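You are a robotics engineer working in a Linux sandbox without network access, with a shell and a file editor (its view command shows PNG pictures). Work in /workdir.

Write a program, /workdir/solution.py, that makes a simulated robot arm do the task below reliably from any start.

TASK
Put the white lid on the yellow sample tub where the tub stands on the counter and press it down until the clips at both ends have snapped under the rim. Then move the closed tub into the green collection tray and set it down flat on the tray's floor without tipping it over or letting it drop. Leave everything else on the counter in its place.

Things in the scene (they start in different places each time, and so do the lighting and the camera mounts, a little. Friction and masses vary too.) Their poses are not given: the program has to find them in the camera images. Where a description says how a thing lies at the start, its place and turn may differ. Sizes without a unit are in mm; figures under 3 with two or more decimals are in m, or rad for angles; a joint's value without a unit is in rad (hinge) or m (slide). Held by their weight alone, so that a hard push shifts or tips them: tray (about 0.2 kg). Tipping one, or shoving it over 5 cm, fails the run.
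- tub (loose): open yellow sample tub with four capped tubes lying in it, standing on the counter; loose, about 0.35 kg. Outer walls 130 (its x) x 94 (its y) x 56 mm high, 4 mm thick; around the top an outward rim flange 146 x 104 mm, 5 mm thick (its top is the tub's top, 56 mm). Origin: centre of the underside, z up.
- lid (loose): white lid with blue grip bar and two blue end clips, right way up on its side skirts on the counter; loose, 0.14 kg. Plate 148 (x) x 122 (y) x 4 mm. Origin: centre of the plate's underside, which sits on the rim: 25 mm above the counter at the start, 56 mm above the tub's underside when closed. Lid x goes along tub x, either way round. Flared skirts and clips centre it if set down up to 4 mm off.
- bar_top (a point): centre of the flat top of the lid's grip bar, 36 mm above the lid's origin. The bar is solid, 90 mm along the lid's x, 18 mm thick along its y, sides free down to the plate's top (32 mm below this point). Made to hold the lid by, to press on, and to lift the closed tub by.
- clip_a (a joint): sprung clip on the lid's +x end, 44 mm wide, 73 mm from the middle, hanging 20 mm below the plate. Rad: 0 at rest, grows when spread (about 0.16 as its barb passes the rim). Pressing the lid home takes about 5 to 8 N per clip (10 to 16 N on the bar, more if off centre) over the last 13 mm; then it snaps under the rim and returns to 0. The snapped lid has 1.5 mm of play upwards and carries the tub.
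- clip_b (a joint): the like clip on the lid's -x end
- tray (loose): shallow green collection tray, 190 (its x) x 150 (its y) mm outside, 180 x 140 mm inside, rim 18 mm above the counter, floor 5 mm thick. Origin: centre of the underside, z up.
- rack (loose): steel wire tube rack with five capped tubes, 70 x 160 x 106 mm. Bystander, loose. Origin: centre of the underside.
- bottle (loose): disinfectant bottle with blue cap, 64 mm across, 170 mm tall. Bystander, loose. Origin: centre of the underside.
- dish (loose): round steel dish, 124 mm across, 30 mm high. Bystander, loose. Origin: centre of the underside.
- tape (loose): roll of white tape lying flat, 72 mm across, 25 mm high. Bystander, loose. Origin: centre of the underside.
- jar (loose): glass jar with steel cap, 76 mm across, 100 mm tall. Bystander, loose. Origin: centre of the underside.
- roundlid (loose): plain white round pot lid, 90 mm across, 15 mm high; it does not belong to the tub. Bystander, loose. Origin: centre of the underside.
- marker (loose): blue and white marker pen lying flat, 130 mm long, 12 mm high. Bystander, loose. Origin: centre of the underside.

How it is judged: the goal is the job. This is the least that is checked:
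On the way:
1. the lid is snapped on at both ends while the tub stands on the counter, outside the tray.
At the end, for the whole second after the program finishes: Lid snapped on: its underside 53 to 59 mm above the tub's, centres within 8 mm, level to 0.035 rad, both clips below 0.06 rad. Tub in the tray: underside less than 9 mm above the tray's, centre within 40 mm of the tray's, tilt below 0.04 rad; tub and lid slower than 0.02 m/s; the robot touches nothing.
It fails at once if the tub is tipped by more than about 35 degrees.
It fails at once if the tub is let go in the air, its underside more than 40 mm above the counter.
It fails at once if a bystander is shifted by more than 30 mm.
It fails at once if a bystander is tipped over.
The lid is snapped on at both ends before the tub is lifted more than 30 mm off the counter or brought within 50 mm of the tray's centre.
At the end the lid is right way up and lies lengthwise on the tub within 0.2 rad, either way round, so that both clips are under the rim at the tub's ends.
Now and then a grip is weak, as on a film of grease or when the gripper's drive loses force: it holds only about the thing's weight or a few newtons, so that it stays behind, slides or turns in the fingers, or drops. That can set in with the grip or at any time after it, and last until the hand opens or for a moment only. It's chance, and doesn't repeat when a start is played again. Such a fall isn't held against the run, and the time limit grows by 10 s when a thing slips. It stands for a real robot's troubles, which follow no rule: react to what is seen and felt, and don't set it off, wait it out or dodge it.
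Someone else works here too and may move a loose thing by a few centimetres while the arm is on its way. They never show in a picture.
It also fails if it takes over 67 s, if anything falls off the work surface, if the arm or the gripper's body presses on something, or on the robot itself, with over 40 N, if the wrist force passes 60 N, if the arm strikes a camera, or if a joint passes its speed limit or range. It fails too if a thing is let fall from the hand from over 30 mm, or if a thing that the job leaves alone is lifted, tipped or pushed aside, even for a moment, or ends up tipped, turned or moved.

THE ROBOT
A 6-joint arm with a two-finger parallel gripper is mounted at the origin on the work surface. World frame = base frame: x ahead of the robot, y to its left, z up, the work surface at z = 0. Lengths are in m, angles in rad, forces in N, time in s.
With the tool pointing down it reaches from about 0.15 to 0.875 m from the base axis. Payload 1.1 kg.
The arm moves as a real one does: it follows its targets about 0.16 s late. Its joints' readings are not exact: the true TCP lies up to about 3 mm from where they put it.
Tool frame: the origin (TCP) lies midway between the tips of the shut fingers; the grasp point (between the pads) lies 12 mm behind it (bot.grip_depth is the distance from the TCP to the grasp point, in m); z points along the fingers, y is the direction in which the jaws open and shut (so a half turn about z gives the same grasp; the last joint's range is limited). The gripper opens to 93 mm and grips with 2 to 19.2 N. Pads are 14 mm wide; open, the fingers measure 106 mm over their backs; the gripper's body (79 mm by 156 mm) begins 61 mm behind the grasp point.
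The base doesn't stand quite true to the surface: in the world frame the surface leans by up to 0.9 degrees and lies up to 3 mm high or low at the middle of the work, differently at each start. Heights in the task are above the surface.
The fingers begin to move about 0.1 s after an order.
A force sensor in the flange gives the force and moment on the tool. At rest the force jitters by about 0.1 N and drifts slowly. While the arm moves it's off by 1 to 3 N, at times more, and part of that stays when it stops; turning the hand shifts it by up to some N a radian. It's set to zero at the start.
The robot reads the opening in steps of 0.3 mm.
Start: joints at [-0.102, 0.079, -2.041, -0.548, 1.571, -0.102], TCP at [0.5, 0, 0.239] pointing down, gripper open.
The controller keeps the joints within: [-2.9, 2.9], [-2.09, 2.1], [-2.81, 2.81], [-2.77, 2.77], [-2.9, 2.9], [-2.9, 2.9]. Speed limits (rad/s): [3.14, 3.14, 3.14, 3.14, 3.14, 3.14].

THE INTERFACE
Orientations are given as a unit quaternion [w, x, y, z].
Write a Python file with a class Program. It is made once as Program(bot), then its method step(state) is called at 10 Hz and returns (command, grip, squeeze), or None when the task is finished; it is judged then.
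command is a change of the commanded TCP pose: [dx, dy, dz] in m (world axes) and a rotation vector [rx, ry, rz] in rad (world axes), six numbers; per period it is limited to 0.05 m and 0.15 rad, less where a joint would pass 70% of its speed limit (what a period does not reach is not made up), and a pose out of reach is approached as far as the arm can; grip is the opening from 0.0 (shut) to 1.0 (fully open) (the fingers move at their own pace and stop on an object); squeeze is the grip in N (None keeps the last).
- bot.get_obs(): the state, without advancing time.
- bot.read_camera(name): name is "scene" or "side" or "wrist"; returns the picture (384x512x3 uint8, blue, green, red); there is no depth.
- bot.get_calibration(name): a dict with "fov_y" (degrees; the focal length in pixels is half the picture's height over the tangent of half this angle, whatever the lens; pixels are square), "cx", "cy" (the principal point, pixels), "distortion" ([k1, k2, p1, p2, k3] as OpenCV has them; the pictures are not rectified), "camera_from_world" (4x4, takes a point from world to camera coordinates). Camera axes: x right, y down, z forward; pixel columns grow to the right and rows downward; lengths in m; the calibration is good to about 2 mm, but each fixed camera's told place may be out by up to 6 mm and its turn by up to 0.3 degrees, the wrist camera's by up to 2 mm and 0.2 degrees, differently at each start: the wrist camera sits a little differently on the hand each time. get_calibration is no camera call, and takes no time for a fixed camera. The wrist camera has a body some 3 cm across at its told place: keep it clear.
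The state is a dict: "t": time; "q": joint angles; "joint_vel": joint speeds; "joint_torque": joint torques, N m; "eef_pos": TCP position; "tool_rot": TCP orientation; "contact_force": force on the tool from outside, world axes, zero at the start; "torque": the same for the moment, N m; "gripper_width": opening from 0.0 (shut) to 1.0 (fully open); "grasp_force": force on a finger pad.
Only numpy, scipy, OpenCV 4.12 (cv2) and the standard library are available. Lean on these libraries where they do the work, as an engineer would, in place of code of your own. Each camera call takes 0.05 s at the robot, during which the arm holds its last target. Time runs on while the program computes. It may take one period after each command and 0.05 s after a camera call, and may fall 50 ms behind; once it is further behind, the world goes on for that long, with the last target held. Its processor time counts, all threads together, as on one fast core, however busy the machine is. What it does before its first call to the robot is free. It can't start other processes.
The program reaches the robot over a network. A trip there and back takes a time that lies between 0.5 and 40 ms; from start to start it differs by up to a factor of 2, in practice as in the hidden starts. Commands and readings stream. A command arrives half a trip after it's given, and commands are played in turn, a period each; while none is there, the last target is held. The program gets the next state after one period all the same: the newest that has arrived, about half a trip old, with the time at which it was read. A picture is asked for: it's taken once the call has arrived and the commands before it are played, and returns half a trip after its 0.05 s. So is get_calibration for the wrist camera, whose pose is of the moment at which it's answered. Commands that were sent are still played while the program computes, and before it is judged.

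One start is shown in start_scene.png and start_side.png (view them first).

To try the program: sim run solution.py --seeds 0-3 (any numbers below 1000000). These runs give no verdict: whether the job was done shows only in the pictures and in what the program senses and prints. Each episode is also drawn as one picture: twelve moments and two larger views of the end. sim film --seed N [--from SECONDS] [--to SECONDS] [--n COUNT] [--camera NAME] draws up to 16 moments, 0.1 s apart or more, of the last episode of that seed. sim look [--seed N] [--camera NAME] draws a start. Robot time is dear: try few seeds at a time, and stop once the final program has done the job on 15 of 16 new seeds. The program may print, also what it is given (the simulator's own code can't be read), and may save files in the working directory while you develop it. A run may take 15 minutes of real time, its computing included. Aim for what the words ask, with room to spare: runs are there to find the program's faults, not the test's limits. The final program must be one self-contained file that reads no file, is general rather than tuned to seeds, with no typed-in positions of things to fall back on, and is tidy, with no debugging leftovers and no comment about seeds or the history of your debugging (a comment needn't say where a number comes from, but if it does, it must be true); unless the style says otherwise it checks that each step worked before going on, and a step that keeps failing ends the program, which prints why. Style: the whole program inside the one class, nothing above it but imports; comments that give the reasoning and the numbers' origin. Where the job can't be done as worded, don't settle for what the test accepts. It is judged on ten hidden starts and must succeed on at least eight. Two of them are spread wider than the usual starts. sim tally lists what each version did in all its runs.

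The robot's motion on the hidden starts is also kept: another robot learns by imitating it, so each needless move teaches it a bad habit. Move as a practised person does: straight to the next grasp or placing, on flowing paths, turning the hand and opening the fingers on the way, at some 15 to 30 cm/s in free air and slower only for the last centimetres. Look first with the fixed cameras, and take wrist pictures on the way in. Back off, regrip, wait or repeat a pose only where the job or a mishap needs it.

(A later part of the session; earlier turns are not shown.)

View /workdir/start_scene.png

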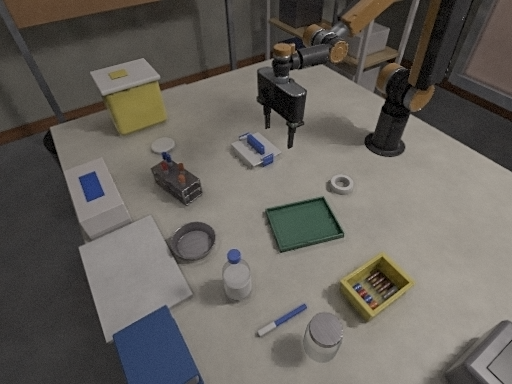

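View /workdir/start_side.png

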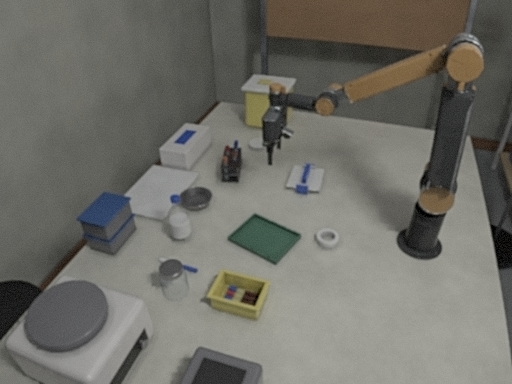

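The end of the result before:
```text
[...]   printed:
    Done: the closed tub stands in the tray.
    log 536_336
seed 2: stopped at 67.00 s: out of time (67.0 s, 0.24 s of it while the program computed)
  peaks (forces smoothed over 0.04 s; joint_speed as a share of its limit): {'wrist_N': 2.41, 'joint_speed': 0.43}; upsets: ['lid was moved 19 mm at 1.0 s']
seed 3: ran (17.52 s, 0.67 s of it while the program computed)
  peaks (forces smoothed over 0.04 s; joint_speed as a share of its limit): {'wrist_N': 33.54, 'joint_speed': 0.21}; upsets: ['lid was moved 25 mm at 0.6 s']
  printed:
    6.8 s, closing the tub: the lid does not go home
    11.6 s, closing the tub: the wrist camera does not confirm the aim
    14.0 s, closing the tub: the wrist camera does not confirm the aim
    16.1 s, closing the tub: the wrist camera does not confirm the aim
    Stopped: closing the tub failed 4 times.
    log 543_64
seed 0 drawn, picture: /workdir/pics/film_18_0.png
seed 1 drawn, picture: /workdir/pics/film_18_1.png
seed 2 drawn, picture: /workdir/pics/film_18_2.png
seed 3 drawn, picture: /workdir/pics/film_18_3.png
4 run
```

```bash
cd /workdir; ls data/r_*; python3 dev/show.py 543_64 s 0 8.5; cp pics/e.png pics/e3.png; f=$(ls data/r_64*); python3 dev/show.py $(basename $f .pkl | cut -c3-) s 0 3.5
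```

View /workdir/pics/e3.png

View /workdir/pics/film_18_0.png

```text
data/r_483_15.pkl
data/r_536_336.pkl
data/r_543_64.pkl
data/r_649_106.pkl
0.01 cmd [502.2   4.3 230.1   0.3   2.4  11.4] act [499.4   0.1 237.6] v 0 Fz -0.3 w 93.1 g 0.0 q6 -0.10 
0.12   FIT lid ['scene', 'side'] pose [542.7  64.3  24.5   0.    0.  176.5] d [ -0.4   5.5  -0.5   0.    0.  176.5] err [ 1.8  2.8  2.8  0.   0.  42.6] m 1.41
0.12   FIT lid ['scene', 'side'] pose [542.3  64.1  24.1   0.    0.  170.5] d [  6.    1.1  -0.9   0.    0.  170.5] err [ 1.8  2.8  2.8  0.   0.  42. ] m 1.41
0.12   FIT tub ['scene', 'side'] pose [444.7 260.   -1.1   0.    0.  376.7] d [ -7.8  -4.4  -1.1   0.    0.  -16. ] err [ 1.4  1.5  2.   0.   0.  21.9] m 1.38
0.12   FIT tub ['scene', 'side'] pose [444.6 260.   -1.1   0.    0.  376.6] d [  6.   -8.1  -1.1   0.    0.  -16.1] err [ 1.4  1.5  2.   0.   0.  21.9] m 1.38
0.12   FIT tray ['scene', 'side'] pose [ 387.1 -327.8   -1.8    0.     0.   355.5] d [  3.2  -3.   -1.8   0.    0.  -37.2] err [ 2.4  4.8  3.4  0.   0.  34.6] m 1.63
0.12   FIT tray ['scene', 'side'] pose [ 387.1 -327.8   -1.9    0.     0.   363.2] d [-12.7 -11.7  -1.9   0.    0.  -29.5] err [ 2.5  4.8  3.4  0.   0.  34.6] m 1.64
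0.12   FIT bottle ['scene', 'side'] pose [771.3 228.    3.5   0.    0.  800.6] d [ 1.1  1.2  3.5  0.   0.  15.2] err [  1.7   2.5   3.4   0.    0.  138.9] m 1.20
0.12   FIT bottle ['scene', 'side'] pose [771.3 227.7   3.5   0.    0.  787.1] d [-8.1 10.2  3.5  0.   0.   1.7] err [  1.7   2.5   3.4   0.    0.  139.7] m 1.21
0.36 cmd [507.8  12.6 215.1   0.2   2.   34.3] act [499.5   0.1 237.6] v 0 Fz -0.4 w 93.1 g 0.0 q6 -0.10 
0.46 cmd [516.2  25.  192.7   0.2   1.5  68.5] act [502.1   1.9 235.5] v 0 Fz 0.4 w 76.9 g 0.0 q6 -0.10 
0.56 cmd [524.9  37.9 169.5   0.1   1.  103.9] act [506.5   7.8 225. ] v 0 Fz 1.2 w 62.5 g 0.0 q6 -0.11 
0.66 cmd [526.6  59.4 145.7   0.1   0.6 138.4] act [513.2  17.6 207.3] v 0 Fz 0.3 w 60.6 g 0.0 q6 -0.11 
0.72   FIT lid ['wrist'] pose [529.7  86.9  19.1   0.    0.  184.3] d [-13.   22.5  -5.3   0.    0.    7.8] err [0.3 0.4 0.9 0.  0.  5.9] m 0.69
0.82 cmd [528.   75.2 123.5   0.    0.3 164.2] act [523.   35.1 174.3] v 0 Fz -1.9 w 60.4 g 0.0 q6 -0.13 
0.93 cmd [528.6  82.  103.8   0.    0.1 175.8] act [527.1  48.  159.5] v 0 Fz -0.0 w 60.4 g 0.0 q6 -0.13 
0.98   FIT lid ['wrist'] pose [528.4  85.6  19.9   0.    0.  181.1] d [-1.3 -1.3  0.8  0.   0.  -3.2] err [0.2 0.2 0.7 0.  0.  4.7] m 0.73
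1.08 cmd [528.7  84.4  86.    0.    0.  179.8] act [527.9  70.6 129.1] v 0 Fz -2.1 w 60.4 g 0.0 q6 -0.12 
1.18 cmd [528.6  85.2  70.6   0.    0.  180.9] act [529.5  77.7 115.5] v 0 Fz -0.3 w 60.4 g 0.0 q6 -0.12 
1.28 cmd [528.3  85.   57.5   0.    0.  180.9] act [529.7  82.2  98.1] v 0 Fz -0.7 w 60.4 g 0.0 q6 -0.12 
1.34   FIT lid ['wrist'] pose [528.   84.8  19.4   0.    0.  180.8] d [-0.4 -0.8 -0.4  0.   0.  -0.3] err [0.2 0.1 0.4 0.  0.  3.2] m 0.74
1.44 cmd [528.1  84.8  47.1   0.    0.  180.9] act [528.7  84.7  74.7] v 0 Fz -0.3 w 60.4 g 0.0 q6 -0.12 
1.54 cmd [528.1  84.8  39.2   0.    0.  180.8] act [529.6  84.9  65.8] v 0 Fz -0.8 w 60.4 g 0.0 q6 -0.12 
1.64 cmd [528.   84.8  33.9   0.    0.  180.8] act [529.3  84.8  55. ] v 0 Fz -0.4 w 60.4 g 0.0 q6 -0.12 
1.74 cmd [528.   84.8  31.2   0.    0.  180.8] act [528.8  84.8  45.3] v 0 Fz 0.2 w 60.4 g 0.0 q6 -0.12 
1.84 cmd [528.   84.8  30.4   0.    0.  180.8] act [528.6  84.8  38.4] v 0 Fz -0.5 w 60.4 g 0.0 q6 -0.12 
1.94 cmd [528.   84.8  30.4   0.    0.  180.8] act [528.6  84.8  34.2] v 0 Fz -0.6 w 60.4 g 0.0 q6 -0.12 
2.04 cmd [528.   84.8  30.4   0.    0.  180.8] act [528.6  84.8  32.3] v 0 Fz -0.7 w 60.4 g 0.0 q6 -0.12 
2.16   FIT tub ['scene', 'side'] pose [444.6 259.9  -1.2   0.    0.  376.8] d [ -8.   -4.5  -1.2   0.    0.  -15.9] err [ 1.4  1.5  2.   0.   0.  21.9] m 1.40
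2.16   FIT tub ['scene', 'side'] pose [444.6 259.9  -1.2   0.    0.  376.7] d [  6.   -7.9  -1.2   0.    0.  -16. ] err [ 1.4  1.5  2.   0.   0.  21.9] m 1.40
2.31 cmd [528.   84.8  39.4   0.    0.  180.8] act [528.9  84.9  31.8] v 0 Fz -0.2 w 17.9 g 19.2 q6 -0.12 [  14.  -194.6  -39.1   -0.   -65.8 -190.8]
2.37   FIT lid ['wrist'] pose [  0.1  -0.8 -16.1   0.  -62.3   4.9] d [  0.1  -0.8  -5.1   0.  -62.3   4.9] err [ 0.3  0.2  1.3  0.  15.8  3.4] m 0.76
2.47 cmd [528.   84.8  57.4   0.    0.  180.8] act [528.8  84.9  31.8] v 0 Fz 0.1 w 17.9 g 19.2 q6 -0.12 
2.57 cmd [528.   84.8  84.4  -0.    0.  180.8] act [527.1  84.7  34.1] v 0 Fz -3.1 w 17.9 g 19.2 q6 -0.12 
2.67 cmd [527.9  84.9 109.2  -0.    0.  180.9] act [526.7  84.7  46.4] v 0 Fz -4.7 w 17.9 g 19.2 q6 -0.12 
2.77 cmd [527.3  85.9 131.5  -0.    0.4 182.1] act [526.4  84.7  67.2] v 0 Fz -2.8 w 17.9 g 19.2 q6 -0.12 
2.87 cmd [524.   90.9 150.1  -0.    2.3 187.9] act [527.3  84.7  92.5] v 0 Fz -2.4 w 17.9 g 19.2 q6 -0.12 
2.97 cmd [515.1 104.5 160.3  -0.    7.4 203.5] act [527.3  84.9 116.4] v 0 Fz -2.8 w 17.9 g 19.2 q6 -0.12 
3.07 cmd [499.8 127.8 162.9  -0.1  16.1 230.3] act [525.4  87.7 137.1] v 0 Fz -0.9 w 17.9 g 19.2 q6 -0.11 
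3.17 cmd [484.4 151.2 163.1  -0.1  24.9 257.2] act [519.8  96.7 152.3] v 0 Fz -2.0 w 17.9 g 19.2 q6 -0.11 
3.27 cmd [469.2 174.5 163.1  -0.2  33.6 284. ] act [509.5 114.2 160.7] v 0 Fz -1.7 w 17.9 g 19.2 q6 -0.09 
3.37 cmd [455.3 195.6 163.1  -0.2  41.5 308.3] act [494.9 136.5 162.9] v 0 Fz -2.8 w 17.9 g 19.2 q6 -0.07 
3.47 cmd [443.  214.7 162.7  -0.2  48.7 330.2] act [479.6 159.6 163.3] v 0 Fz -2.1 w 17.9 g 19.2 q6 -0.05 
3.57 cmd [432.7 231.9 160.4  -0.3  55.  349.6] act [465.1 181.7 163.4] v 0 Fz -1.0 w 17.9 g 19.2 q6 -0.02 
3.67 cmd [427.6 246.  151.7  -0.3  59.8 364.3] act [451.9 201.9 163.2] v 0 Fz -1.4 w 17.9 g 19.2 q6 0.00 
3.77 cmd [429.  253.8 136.8  -0.5  73.2 362.8] act [440.6 220.3 162.1] v 0 Fz -1.2 w 17.9 g 19.2 q6 0.02 
3.83   FIT lid ['wrist'] pose [  0.3  -0.8 -18.    0.  -81.4   7. ] d [  0.2   0.   -1.9   0.  -19.1   2.1] err [ 0.4  0.2  1.2  0.  16.1  3.4] m 0.79
3.83   FIT tub ['wrist'] pose [443.  261.   -3.2   0.    0.  366.6] d [ -1.6   1.1  -2.    0.    0.  -10.1] err [0.3 0.7 1.7 0.  0.  6.8] m 0.84
3.92 cmd [432.8 257.2 123.7  -0.5  78.2 361.1] act [430.1 241.5 155. ] v 0 Fz -0.5 w 17.9 g 19.2 q6 0.05 
4.03 cmd [436.3 259.3 111.6  -0.5  76.8 359.7] act [429.1 248.4 145.4] v 0 Fz -1.4 w 17.9 g 19.2 q6 0.06 
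4.09   FIT lid ['wrist'] pose [  0.2  -0.8 -17.5   0.  -75.8   6.9] d [-0.1 -0.   0.5  0.   5.6 -0.1] err [ 0.4  0.2  1.2  0.  16.1  3.4] m 0.79
4.09   FIT tub ['wrist'] pose [442.7 261.3  -4.9   0.    0.  365.6] d [-0.3  0.3 -1.7  0.   0.  -1.1] err [0.2 0.5 1.3 0.  0.  6. ] m 0.88
4.19 cmd [439.3 260.7 102.6  -0.5  76.2 359.1] act [431.7 254.8 126.2] v 0 Fz -2.6 w 17.9 g 19.2 q6 0.07 
4.29 cmd [441.5 261.7  96.2  -0.5  75.9 358.8] act [435.2 257.4 118.9] v 0 Fz -1.1 w 17.9 g 19.2 q6 0.07 
4.39 cmd [442.9 262.3  92.4  -0.5  75.8 358.7] act [438.1 259.2 109.2] v 0 Fz -1.9 w 17.9 g 19.2 q6 0.07 
4.49 cmd [443.5 262.5  90.6  -0.5  75.8 358.7] act [440.4 260.5 101.1] v 0 Fz -1.6 w 17.9 g 19.2 q6 0.07 
4.59 cmd [443.5 262.5  87.6  -0.5  75.8 358.7] act [442.3 261.4  95.7] v 0 Fz -1.5 w 17.9 g 19.2 q6 0.07 [-1.5 -0.6 27.1 -0.5 -1.1 -0.1]
4.69 cmd [443.5 262.5  84.6  -0.5  75.8 358.7] act [443.5 262.   92.9] v 0 Fz -1.7 w 17.9 g 19.2 q6 0.07 [-0.1 -0.5 24.2 -0.4 -2.  -0.1]
4.79 cmd [443.5 262.5  81.6  -0.5  75.8 358.7] act [444.2 262.4  90.6] v 0 Fz -1.8 w 17.9 g 19.2 q6 0.07 [ 0.7 -0.4 22.  -0.3 -3.3  0. ]
4.89 cmd [443.5 262.5  78.6  -0.5  75.8 358.7] act [444.8 262.8  88.1] v 0 Fz -1.9 w 17.9 g 19.2 q6 0.07 [ 1.4 -0.3 19.5 -0.2 -4.5  0.1]
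4.99 cmd [443.5 262.5  75.6  -0.5  75.8 358.7] act [445.1 262.9  85.3] v 0 Fz -2.2 w 17.9 g 19.2 q6 0.07 [ 1.7 -0.2 16.6 -0.2 -5.   0.1]
5.09 cmd [443.5 262.5  72.6  -0.5  75.8 358.7] act [444.7 262.7  81.9] v 0 Fz -1.6 w 17.9 g 19.2 q6 0.07 [ 1.3 -0.3 13.3 -0.2 -4.   0.1]
5.19 cmd [443.5 262.5  69.7  -0.5  75.8 358.7] act [444.7 262.7  78.8] v 0 Fz -1.1 w 17.9 g 19.2 q6 0.07 [ 1.3 -0.3 10.2 -0.3 -4.2  0. ]
5.29 cmd [443.5 262.5  67.7  -0.5  75.8 358.7] act [445.1 262.9  76.2] v 0 Fz -1.2 w 17.9 g 19.2 q6 0.07 [ 1.7 -0.3  7.6 -0.2 -5.4  0. ]
5.39 cmd [443.5 262.5  65.8  -0.5  75.8 358.7] act [444.6 262.7  72.9] v 0 Fz -0.6 w 17.9 g 19.2 q6 0.07 [ 1.2 -0.3  4.3 -0.2 -3.8  0.1]
5.49 cmd [443.5 262.5  63.9  -0.5  75.8 358.7] act [444.3 262.5  70.2] v 0 Fz -0.4 w 17.9 g 19.2 q6 0.07 [ 0.8 -0.3  1.5 -0.3 -3.1  0.1]
5.59 cmd [443.5 262.5  62.4  -0.5  75.8 358.7] act [443.7 262.3  67.7] v 0 Fz 2.9 w 17.9 g 19.2 q6 0.07 [ 0.2 -0.3 -0.9 -0.2 -1.2  0.1]
5.69 cmd [443.5 262.5  61.3  -0.5  75.8 358.7] act [444.7 262.7  67. ] v 0 Fz 7.9 w 17.9 g 19.2 q6 0.07 [ 1.3 -0.2 -1.6  0.  -5.6  0.1]
5.79 cmd [443.5 262.5  60.6  -0.5  75.8 358.7] act [445.4 263.1  66.4] v 0 Fz 11.3 w 17.9 g 19.2 q6 0.07 [ 2.2 -0.2 -2.3  0.3 -8.8  0. ]
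5.89 cmd [443.5 262.5  60.   -0.5  75.8 358.7] act [445.9 263.3  65.8] v 0 Fz 14.3 w 17.9 g 19.2 q6 0.07 [  2.8  -0.1  -2.8   0.5 -11.    0. ]
5.99 cmd [443.5 262.5  58.5  -0.5  75.8 358.7] act [445.1 263.1  63.8] v 0 Fz 3.6 w 17.9 g 19.2 q6 0.07 [ 1.9 -0.  -4.8  0.7 -7.4  0.1]
6.09 cmd [443.5 262.5  57.3  -0.5  75.8 358.7] act [444.8 262.9  62.3] v 0 Fz 6.1 w 17.9 g 19.2 q6 0.07 [ 1.5 -0.1 -6.4  0.5 -5.5  0.2]
6.19 cmd [443.5 262.5  56.7  -0.5  75.8 358.7] act [445.5 263.3  62.3] v 0 Fz 14.2 w 17.9 g 19.2 q6 0.07 [ 2.4  0.  -6.4  0.8 -8.9  0.1]
6.29 cmd [443.5 262.5  55.8  -0.5  75.8 358.7] act [446.2 263.6  62.3] v 0 Fz 20.2 w 17.9 g 19.2 q6 0.07 [  5.7  -0.2  -4.    1.3 -73.5   2.7]
6.35   FIT lid ['wrist'] pose [   2.2   -1.1  -15.1    0.  -135.5    9.6] d [  2.   -0.3   2.5   0.  -59.8   2.7] err [ 0.4  0.2  1.1  0.  15.5  3.3] m 0.80
6.45 cmd [443.5 262.5  55.   -0.5  75.8 358.7] act [447.1 264.   62.3] v 0 Fz 22.9 w 17.9 g 19.2 q6 0.07 [  6.3  -0.1  -4.    1.4 -75.3   2.7]
6.55 cmd [443.5 262.5  54.4  -0.5  75.8 358.7] act [447.6 264.3  62.3] v 0 Fz 25.5 w 17.9 g 19.2 q6 0.07 [  6.9  -0.1  -4.    1.5 -77.1   2.7]
6.65 cmd [443.5 262.5  53.8  -0.5  75.8 358.7] act [448.2 264.5  62.3] v 0 Fz 28.7 w 17.9 g 19.2 q6 0.07 [  7.6  -0.1  -4.    1.6 -79.2   2.7]
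6.75 cmd [443.5 262.5  53.8  -0.5  75.8 358.7] act [448.7 264.8  62.2] v 0 Fz 30.7 w 17.9 g 19.2 q6 0.07 [  8.5   0.   -4.7   1.8 -86.6   2.5]
6.81   FIT lid ['wrist'] pose [   2.2   -1.1  -15.7    0.  -140.1    9.4] d [ 0.   0.  -0.6  0.  -4.5 -0.1] err [ 0.4  0.2  1.1  0.  15.7  3.3] m 0.80
6.91 cmd [443.5 262.5  53.8  -0.5  75.8 358.7] act [449.3 265.1  62.1] v 0 Fz 32.1 w 17.9 g 19.2 q6 0.07 
7.01 cmd [443.5 262.5  62.8  -0.5  67.  358.7] act [445.2 262.5  56.4] v 0 Fz 9.6 w 34.1 g 5.7 q6 0.07 
7.11 cmd [443.5 262.5  80.8  -0.3  49.4 358.7] act [445.6 262.9  56.5] v 0 Fz 7.3 w 56.0 g 3.9 q6 0.07 
7.21 cmd [443.5 262.5  95.4  -0.2  35.2 358.7] act [443.6 262.1  58.1] v 0 Fz -1.7 w 59.8 g 0.0 q6 0.07 
7.31 cmd [443.5 262.5 107.5  -0.2  23.3 358.7] act [443.  261.9  69.7] v 0 Fz -1.9 w 60.4 g 0.0 q6 0.07 
7.41 cmd [443.5 262.5 117.2  -0.1  13.9 358.7] act [443.7 262.4  85.7] v 0 Fz -1.4 w 60.4 g 0.0 q6 0.07 
7.51 cmd [443.5 262.5 124.3  -0.    6.9 358.7] act [443.9 262.5  99.5] v 0 Fz -1.1 w 60.4 g 0.0 q6 0.08 
7.61 cmd [443.5 262.5 129.   -0.    2.4 358.7] act [444.  262.5 110.9] v 0 Fz -0.3 w 60.4 g 0.0 q6 0.08 
7.71 cmd [443.5 262.5 131.1  -0.    0.3 358.7] act [444.1 262.5 120. ] v 0 Fz -0.4 w 60.4 g 0.0 q6 0.08 
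7.81 cmd [443.5 262.5 131.5   0.    0.  358.7] act [444.1 262.5 126.3] v 0 Fz -0.3 w 60.4 g 0.0 q6 0.08 
7.91 cmd [443.5 262.5 131.5   0.    0.  358.7] act [444.  262.4 130. ] v 0 Fz -0.4 w 60.4 g 0.0 q6 0.08 
8.01 cmd [443.7 268.4 124.7   8.8  -1.9 362.7] act [444.  262.4 131.5] v 0 Fz -0.7 w 60.4 g 0.0 q6 0.08 
8.07   FIT lid ['wrist'] pose [443.9 278.3  50.8  25.9  -3.5 369.2] d [-6.4 14.   4.4 24.2 82.3  1.1] err [ 0.3  0.3  0.7 12.6  9.4  3.7] m 0.76
8.12   FIT lid ['wrist'] pose [443.9 278.3  50.9  24.2  -4.5 369.3] d [ 0.  -0.   0.1 -1.7 -1.   0.1] err [ 0.3  0.3  0.8 12.7  9.5  3.7] m 0.76
8.22 cmd [443.9 275.5 108.8  21.7  -3.7 367.4] act [443.9 262.4 132. ] v 0 Fz -0.9 w 60.4 g 0.0 q6 0.08 
8.28   FIT lid ['wrist'] pose [444.  278.5  50.8  26.7  -4.4 369.2] d [ 0.   0.2 -0.1  2.5  0.1 -0.1] err [ 0.3  0.3  0.8 12.7  9.6  3.7] m 0.76
8.38 cmd [444.  277.5  94.6  21.5  -6.8 368.8] act [443.7 267.  127.1] v 0 Fz 0.7 w 60.4 g 0.0 q6 0.08 
8.45   FIT lid ['wrist'] pose [444.1 278.6  50.3  20.5  -8.7 369.3] d [ 0.1  0.1 -0.5 -6.2 -4.3  0.2] err [ 0.3  0.3  0.8 12.2  9.6  3.6] m 0.78
0.01 cmd [503.7   3.2 234.2   0.3   2.4 -36. ] act [499.4   0.1 237.6] v 0 Fz -0.0 w 93.1 g 0.0 q6 -0.10 
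0.12   FIT lid ['scene', 'side'] pose [ 649.2  106.    29.9    0.     0.  1903.6] d [  4.9   4.2   4.9   0.    0.  -59.8] err [ 1.6  2.5  2.9  0.   0.  35. ] m 1.38
0.12   FIT lid ['scene', 'side'] pose [ 649.2  106.2   30.1    0.     0.  1904.6] d [ 11.2 -36.6   5.1   0.    0.  -58.9] err [ 1.6  2.5  2.9  0.   0.  34.6] m 1.40
0.12   FIT tub ['scene', 'side'] pose [ 424.  -382.9   -0.6    0.     0.   375.5] d [ -7.7 -12.7  -0.6   0.    0.  -17.2] err [ 2.6  5.3  3.5  0.   0.  55.5] m 1.50
0.12   FIT tub ['scene', 'side'] pose [ 423.9 -382.9   -0.6    0.     0.   376.8] d [  4.6 -14.4  -0.6   0.    0.  -15.9] err [ 2.6  5.3  3.5  0.   0.  55.5] m 1.50
0.12   FIT tray ['scene', 'side'] pose [ 554.9  356.9    4.5    0.     0.  2797.2] d [ 0.5 -4.3  4.5  0.   0.  48.3] err [ 1.   1.1  1.8  0.   0.  12.8] m 1.68
0.12   FIT tray ['scene', 'side'] pose [ 555.   356.9    4.6    0.     0.  2797.6] d [-4.4 -4.3  4.6  0.   0.  48.7] err [ 1.   1.1  1.8  0.   0.  12.7] m 1.68
0.12   FIT bottle ['scene', 'side'] pose [ 778.2  216.2    5.2    0.     0.  1165.7] d [  3.1   4.5   5.2   0.    0.  -12.4] err [  1.8   2.8   3.4   0.    0.  143.7] m 1.21
0.12   FIT bottle ['scene', 'side'] pose [778.3 216.1   5.3   0.    0.  826.7] d [-11.6   4.6   5.3   0.    0.   41.3] err [  1.8   2.7   3.5   0.    0.  142.4] m 1.20
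0.41 cmd [ 512.5    9.4  227.5    0.2    2.3 -108. ] act [499.4   0.1 237.6] v 0 Fz -0.1 w 93.1 g 0.0 q6 -0.10 
0.51 cmd [ 525.5   18.6  217.4    0.2    2.1 -216. ] act [501.9   1.4 236.6] v 0 Fz 0.3 w 76.9 g 0.0 q6 -0.07 
0.61 cmd [ 539.1   28.2  206.9    0.2    1.8 -328. ] act [508.2   5.6 232.3] v 0 Fz -0.5 w 62.5 g 0.0 q6 -0.01 
0.71 cmd [ 552.7   37.9  196.5    0.2    1.6 -440. ] act [518.6  12.8 224.5] v 0 Fz 1.6 w 60.6 g 0.0 q6 0.09 
0.81 cmd [ 566.2   47.5  186.     0.1    1.4 -552. ] act [531.2  21.7 214.5] v 0 Fz 2.1 w 60.4 g 0.0 q6 0.21 
0.91 cmd [ 579.8   57.1  175.5    0.1    1.2 -664. ] act [544.4  31.2 204. ] v 0 Fz -0.0 w 60.4 g 0.0 q6 0.34 
1.01 cmd [ 593.4   66.7  165.1    0.1    0.9 -776. ] act [557.9  40.9 193.4] v 0 Fz 1.0 w 60.4 g 0.0 q6 0.47 
1.11 cmd [ 606.9   76.3  154.6    0.1    0.7 -888. ] act [571.5  50.4 182.9] v 0 Fz 1.3 w 60.4 g 0.0 q6 0.60 
1.21 cmd [ 625.9   75.6  141.4    0.1    0.5 -996.7] act [585.1  60.  172.5] v 0 Fz 0.2 w 60.4 g 0.0 q6 0.72 
1.27   FIT lid ['wrist'] pose [ 654.   107.8   21.8    0.     0.  1928.2] d [ 4.8  1.6 -8.3  0.   0.  23.6] err [0.2 0.3 0.8 0.  0.  5.2] m 0.43
1.27   FIT lid ['wrist'] pose [ 661.2   86.9   23.6    0.     0.  1899.8] d [-0.   4.6 -6.5  0.   0.  -4.8] err [0.2 0.3 0.8 0.  0.  5.1] m 0.72
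1.42 cmd [  641.     78.1   129.7     0.      0.3 -1094.1] act [605.   74.6 155. ] v 0 Fz -1.9 w 60.4 g 0.0 q6 0.91 
1.52 cmd [  652.8    83.1   115.9     0.      0.1 -1180.3] act [617.1  75.5 149.7] v 0 Fz -0.1 w 60.4 g 0.0 q6 0.99 
1.62 cmd [  658.7    86.7    97.7     0.      0.  -1225.1] act [632.   76.5 138.4] v 0 Fz -0.7 w 60.4 g 0.0 q6 1.08 
1.68   FIT lid ['wrist'] pose [ 660.9   87.9   23.2    0.     0.  1900.3] d [-0.2  1.1 -0.4  0.   0.   0.5] err [0.2 0.2 0.6 0.  0.  4.4] m 0.75
1.77 cmd [  660.3    87.7    81.1     0.      0.  -1237.4] act [649.   81.3 118.9] v 0 Fz -0.1 w 60.4 g 0.0 q6 1.20 
1.88 cmd [  660.7    88.2    66.1     0.      0.  -1239.6] act [655.5  84.1 108.1] v 0 Fz 1.4 w 60.4 g 0.0 q6 1.25 
1.94   FIT lid ['wrist'] pose [ 660.7   88.5   21.7    0.     0.  1901.5] d [-0.2  0.6 -1.5  0.   0.   1.2] err [0.1 0.2 0.4 0.  0.  3.5] m 0.77
2.04 cmd [  660.7    88.4    54.2     0.      0.  -1240. ] act [659.1  86.7  84.3] v 0 Fz -0.3 w 60.4 g 0.0 q6 1.29 
2.14 cmd [  660.7    88.5    45.      0.      0.  -1240.1] act [661.1  87.5  75.3] v 0 Fz 0.7 w 60.4 g 0.0 q6 1.29 
2.24 cmd [  660.7    88.5    38.4     0.      0.  -1240.1] act [661.8  88.   63.3] v 0 Fz 0.2 w 60.4 g 0.0 q6 1.30 
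2.34 cmd [  660.7    88.5    34.4     0.      0.  -1240.1] act [662.1  88.2  52.5] v 0 Fz 0.1 w 60.4 g 0.0 q6 1.30 
2.44 cmd [  660.7    88.5    32.7     0.      0.  -1240.1] act [661.7  88.3  44. ] v 0 Fz -0.3 w 60.4 g 0.0 q6 1.30 
2.54 cmd [  660.7    88.5    32.7     0.      0.  -1240.1] act [661.5  88.4  38.3] v 0 Fz -0.2 w 60.4 g 0.0 q6 1.30 
2.64 cmd [  660.7    88.5    32.7     0.      0.  -1240.1] act [661.5  88.4  35.3] v 0 Fz -0.0 w 60.4 g 0.0 q6 1.30 
2.76   FIT tub ['scene', 'side'] pose [ 423.9 -382.1    0.5    0.     0.   369.6] d [ -7.5 -12.    0.5   0.    0.  -23.1] err [ 2.6  5.3  3.5  0.   0.  56.1] m 1.44
2.86 cmd [  660.7    88.5    41.7     0.      0.  -1240.1] act [661.7  88.5  34.2] v 0 Fz 0.7 w 17.9 g 19.2 q6 1.30 [ 390.7  353.2  -35.7    0.7   15.3 1534.3]
2.92   FIT lid ['wrist'] pose [ -0.3  -1.1 -13.5   0.   18.1   2.5] d [-0.3 -1.1 -2.5  0.  18.1  2.5] err [ 0.3  0.2  1.3  0.  15.3  3.3] m 0.80
3.02 cmd [  660.7    88.5    59.7     0.      0.  -1240.1] act [661.7  88.4  34.2] v 0 Fz 0.3 w 17.9 g 19.2 q6 1.30 
3.12 cmd [  660.7    88.5    86.7     0.      0.  -1240.1] act [660.   88.3  35.9] v 0 Fz -2.7 w 17.9 g 19.2 q6 1.30 
3.23 cmd [  660.6    88.3   111.      0.      0.  -1239.5] act [659.4  88.3  48. ] v 0 Fz -2.4 w 17.9 g 19.2 q6 1.30 
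3.33 cmd [  659.8    86.8   132.8     0.      0.  -1234.4] act [659.3  88.3  69.4] v 0 Fz -1.8 w 17.9 g 19.2 q6 1.30 
3.42 cmd [  656.1    80.1   150.2     0.      0.  -1211.9] act [660.2  88.4  94.8] v 0 Fz -1.1 w 17.9 g 19.2 q6 1.30
```

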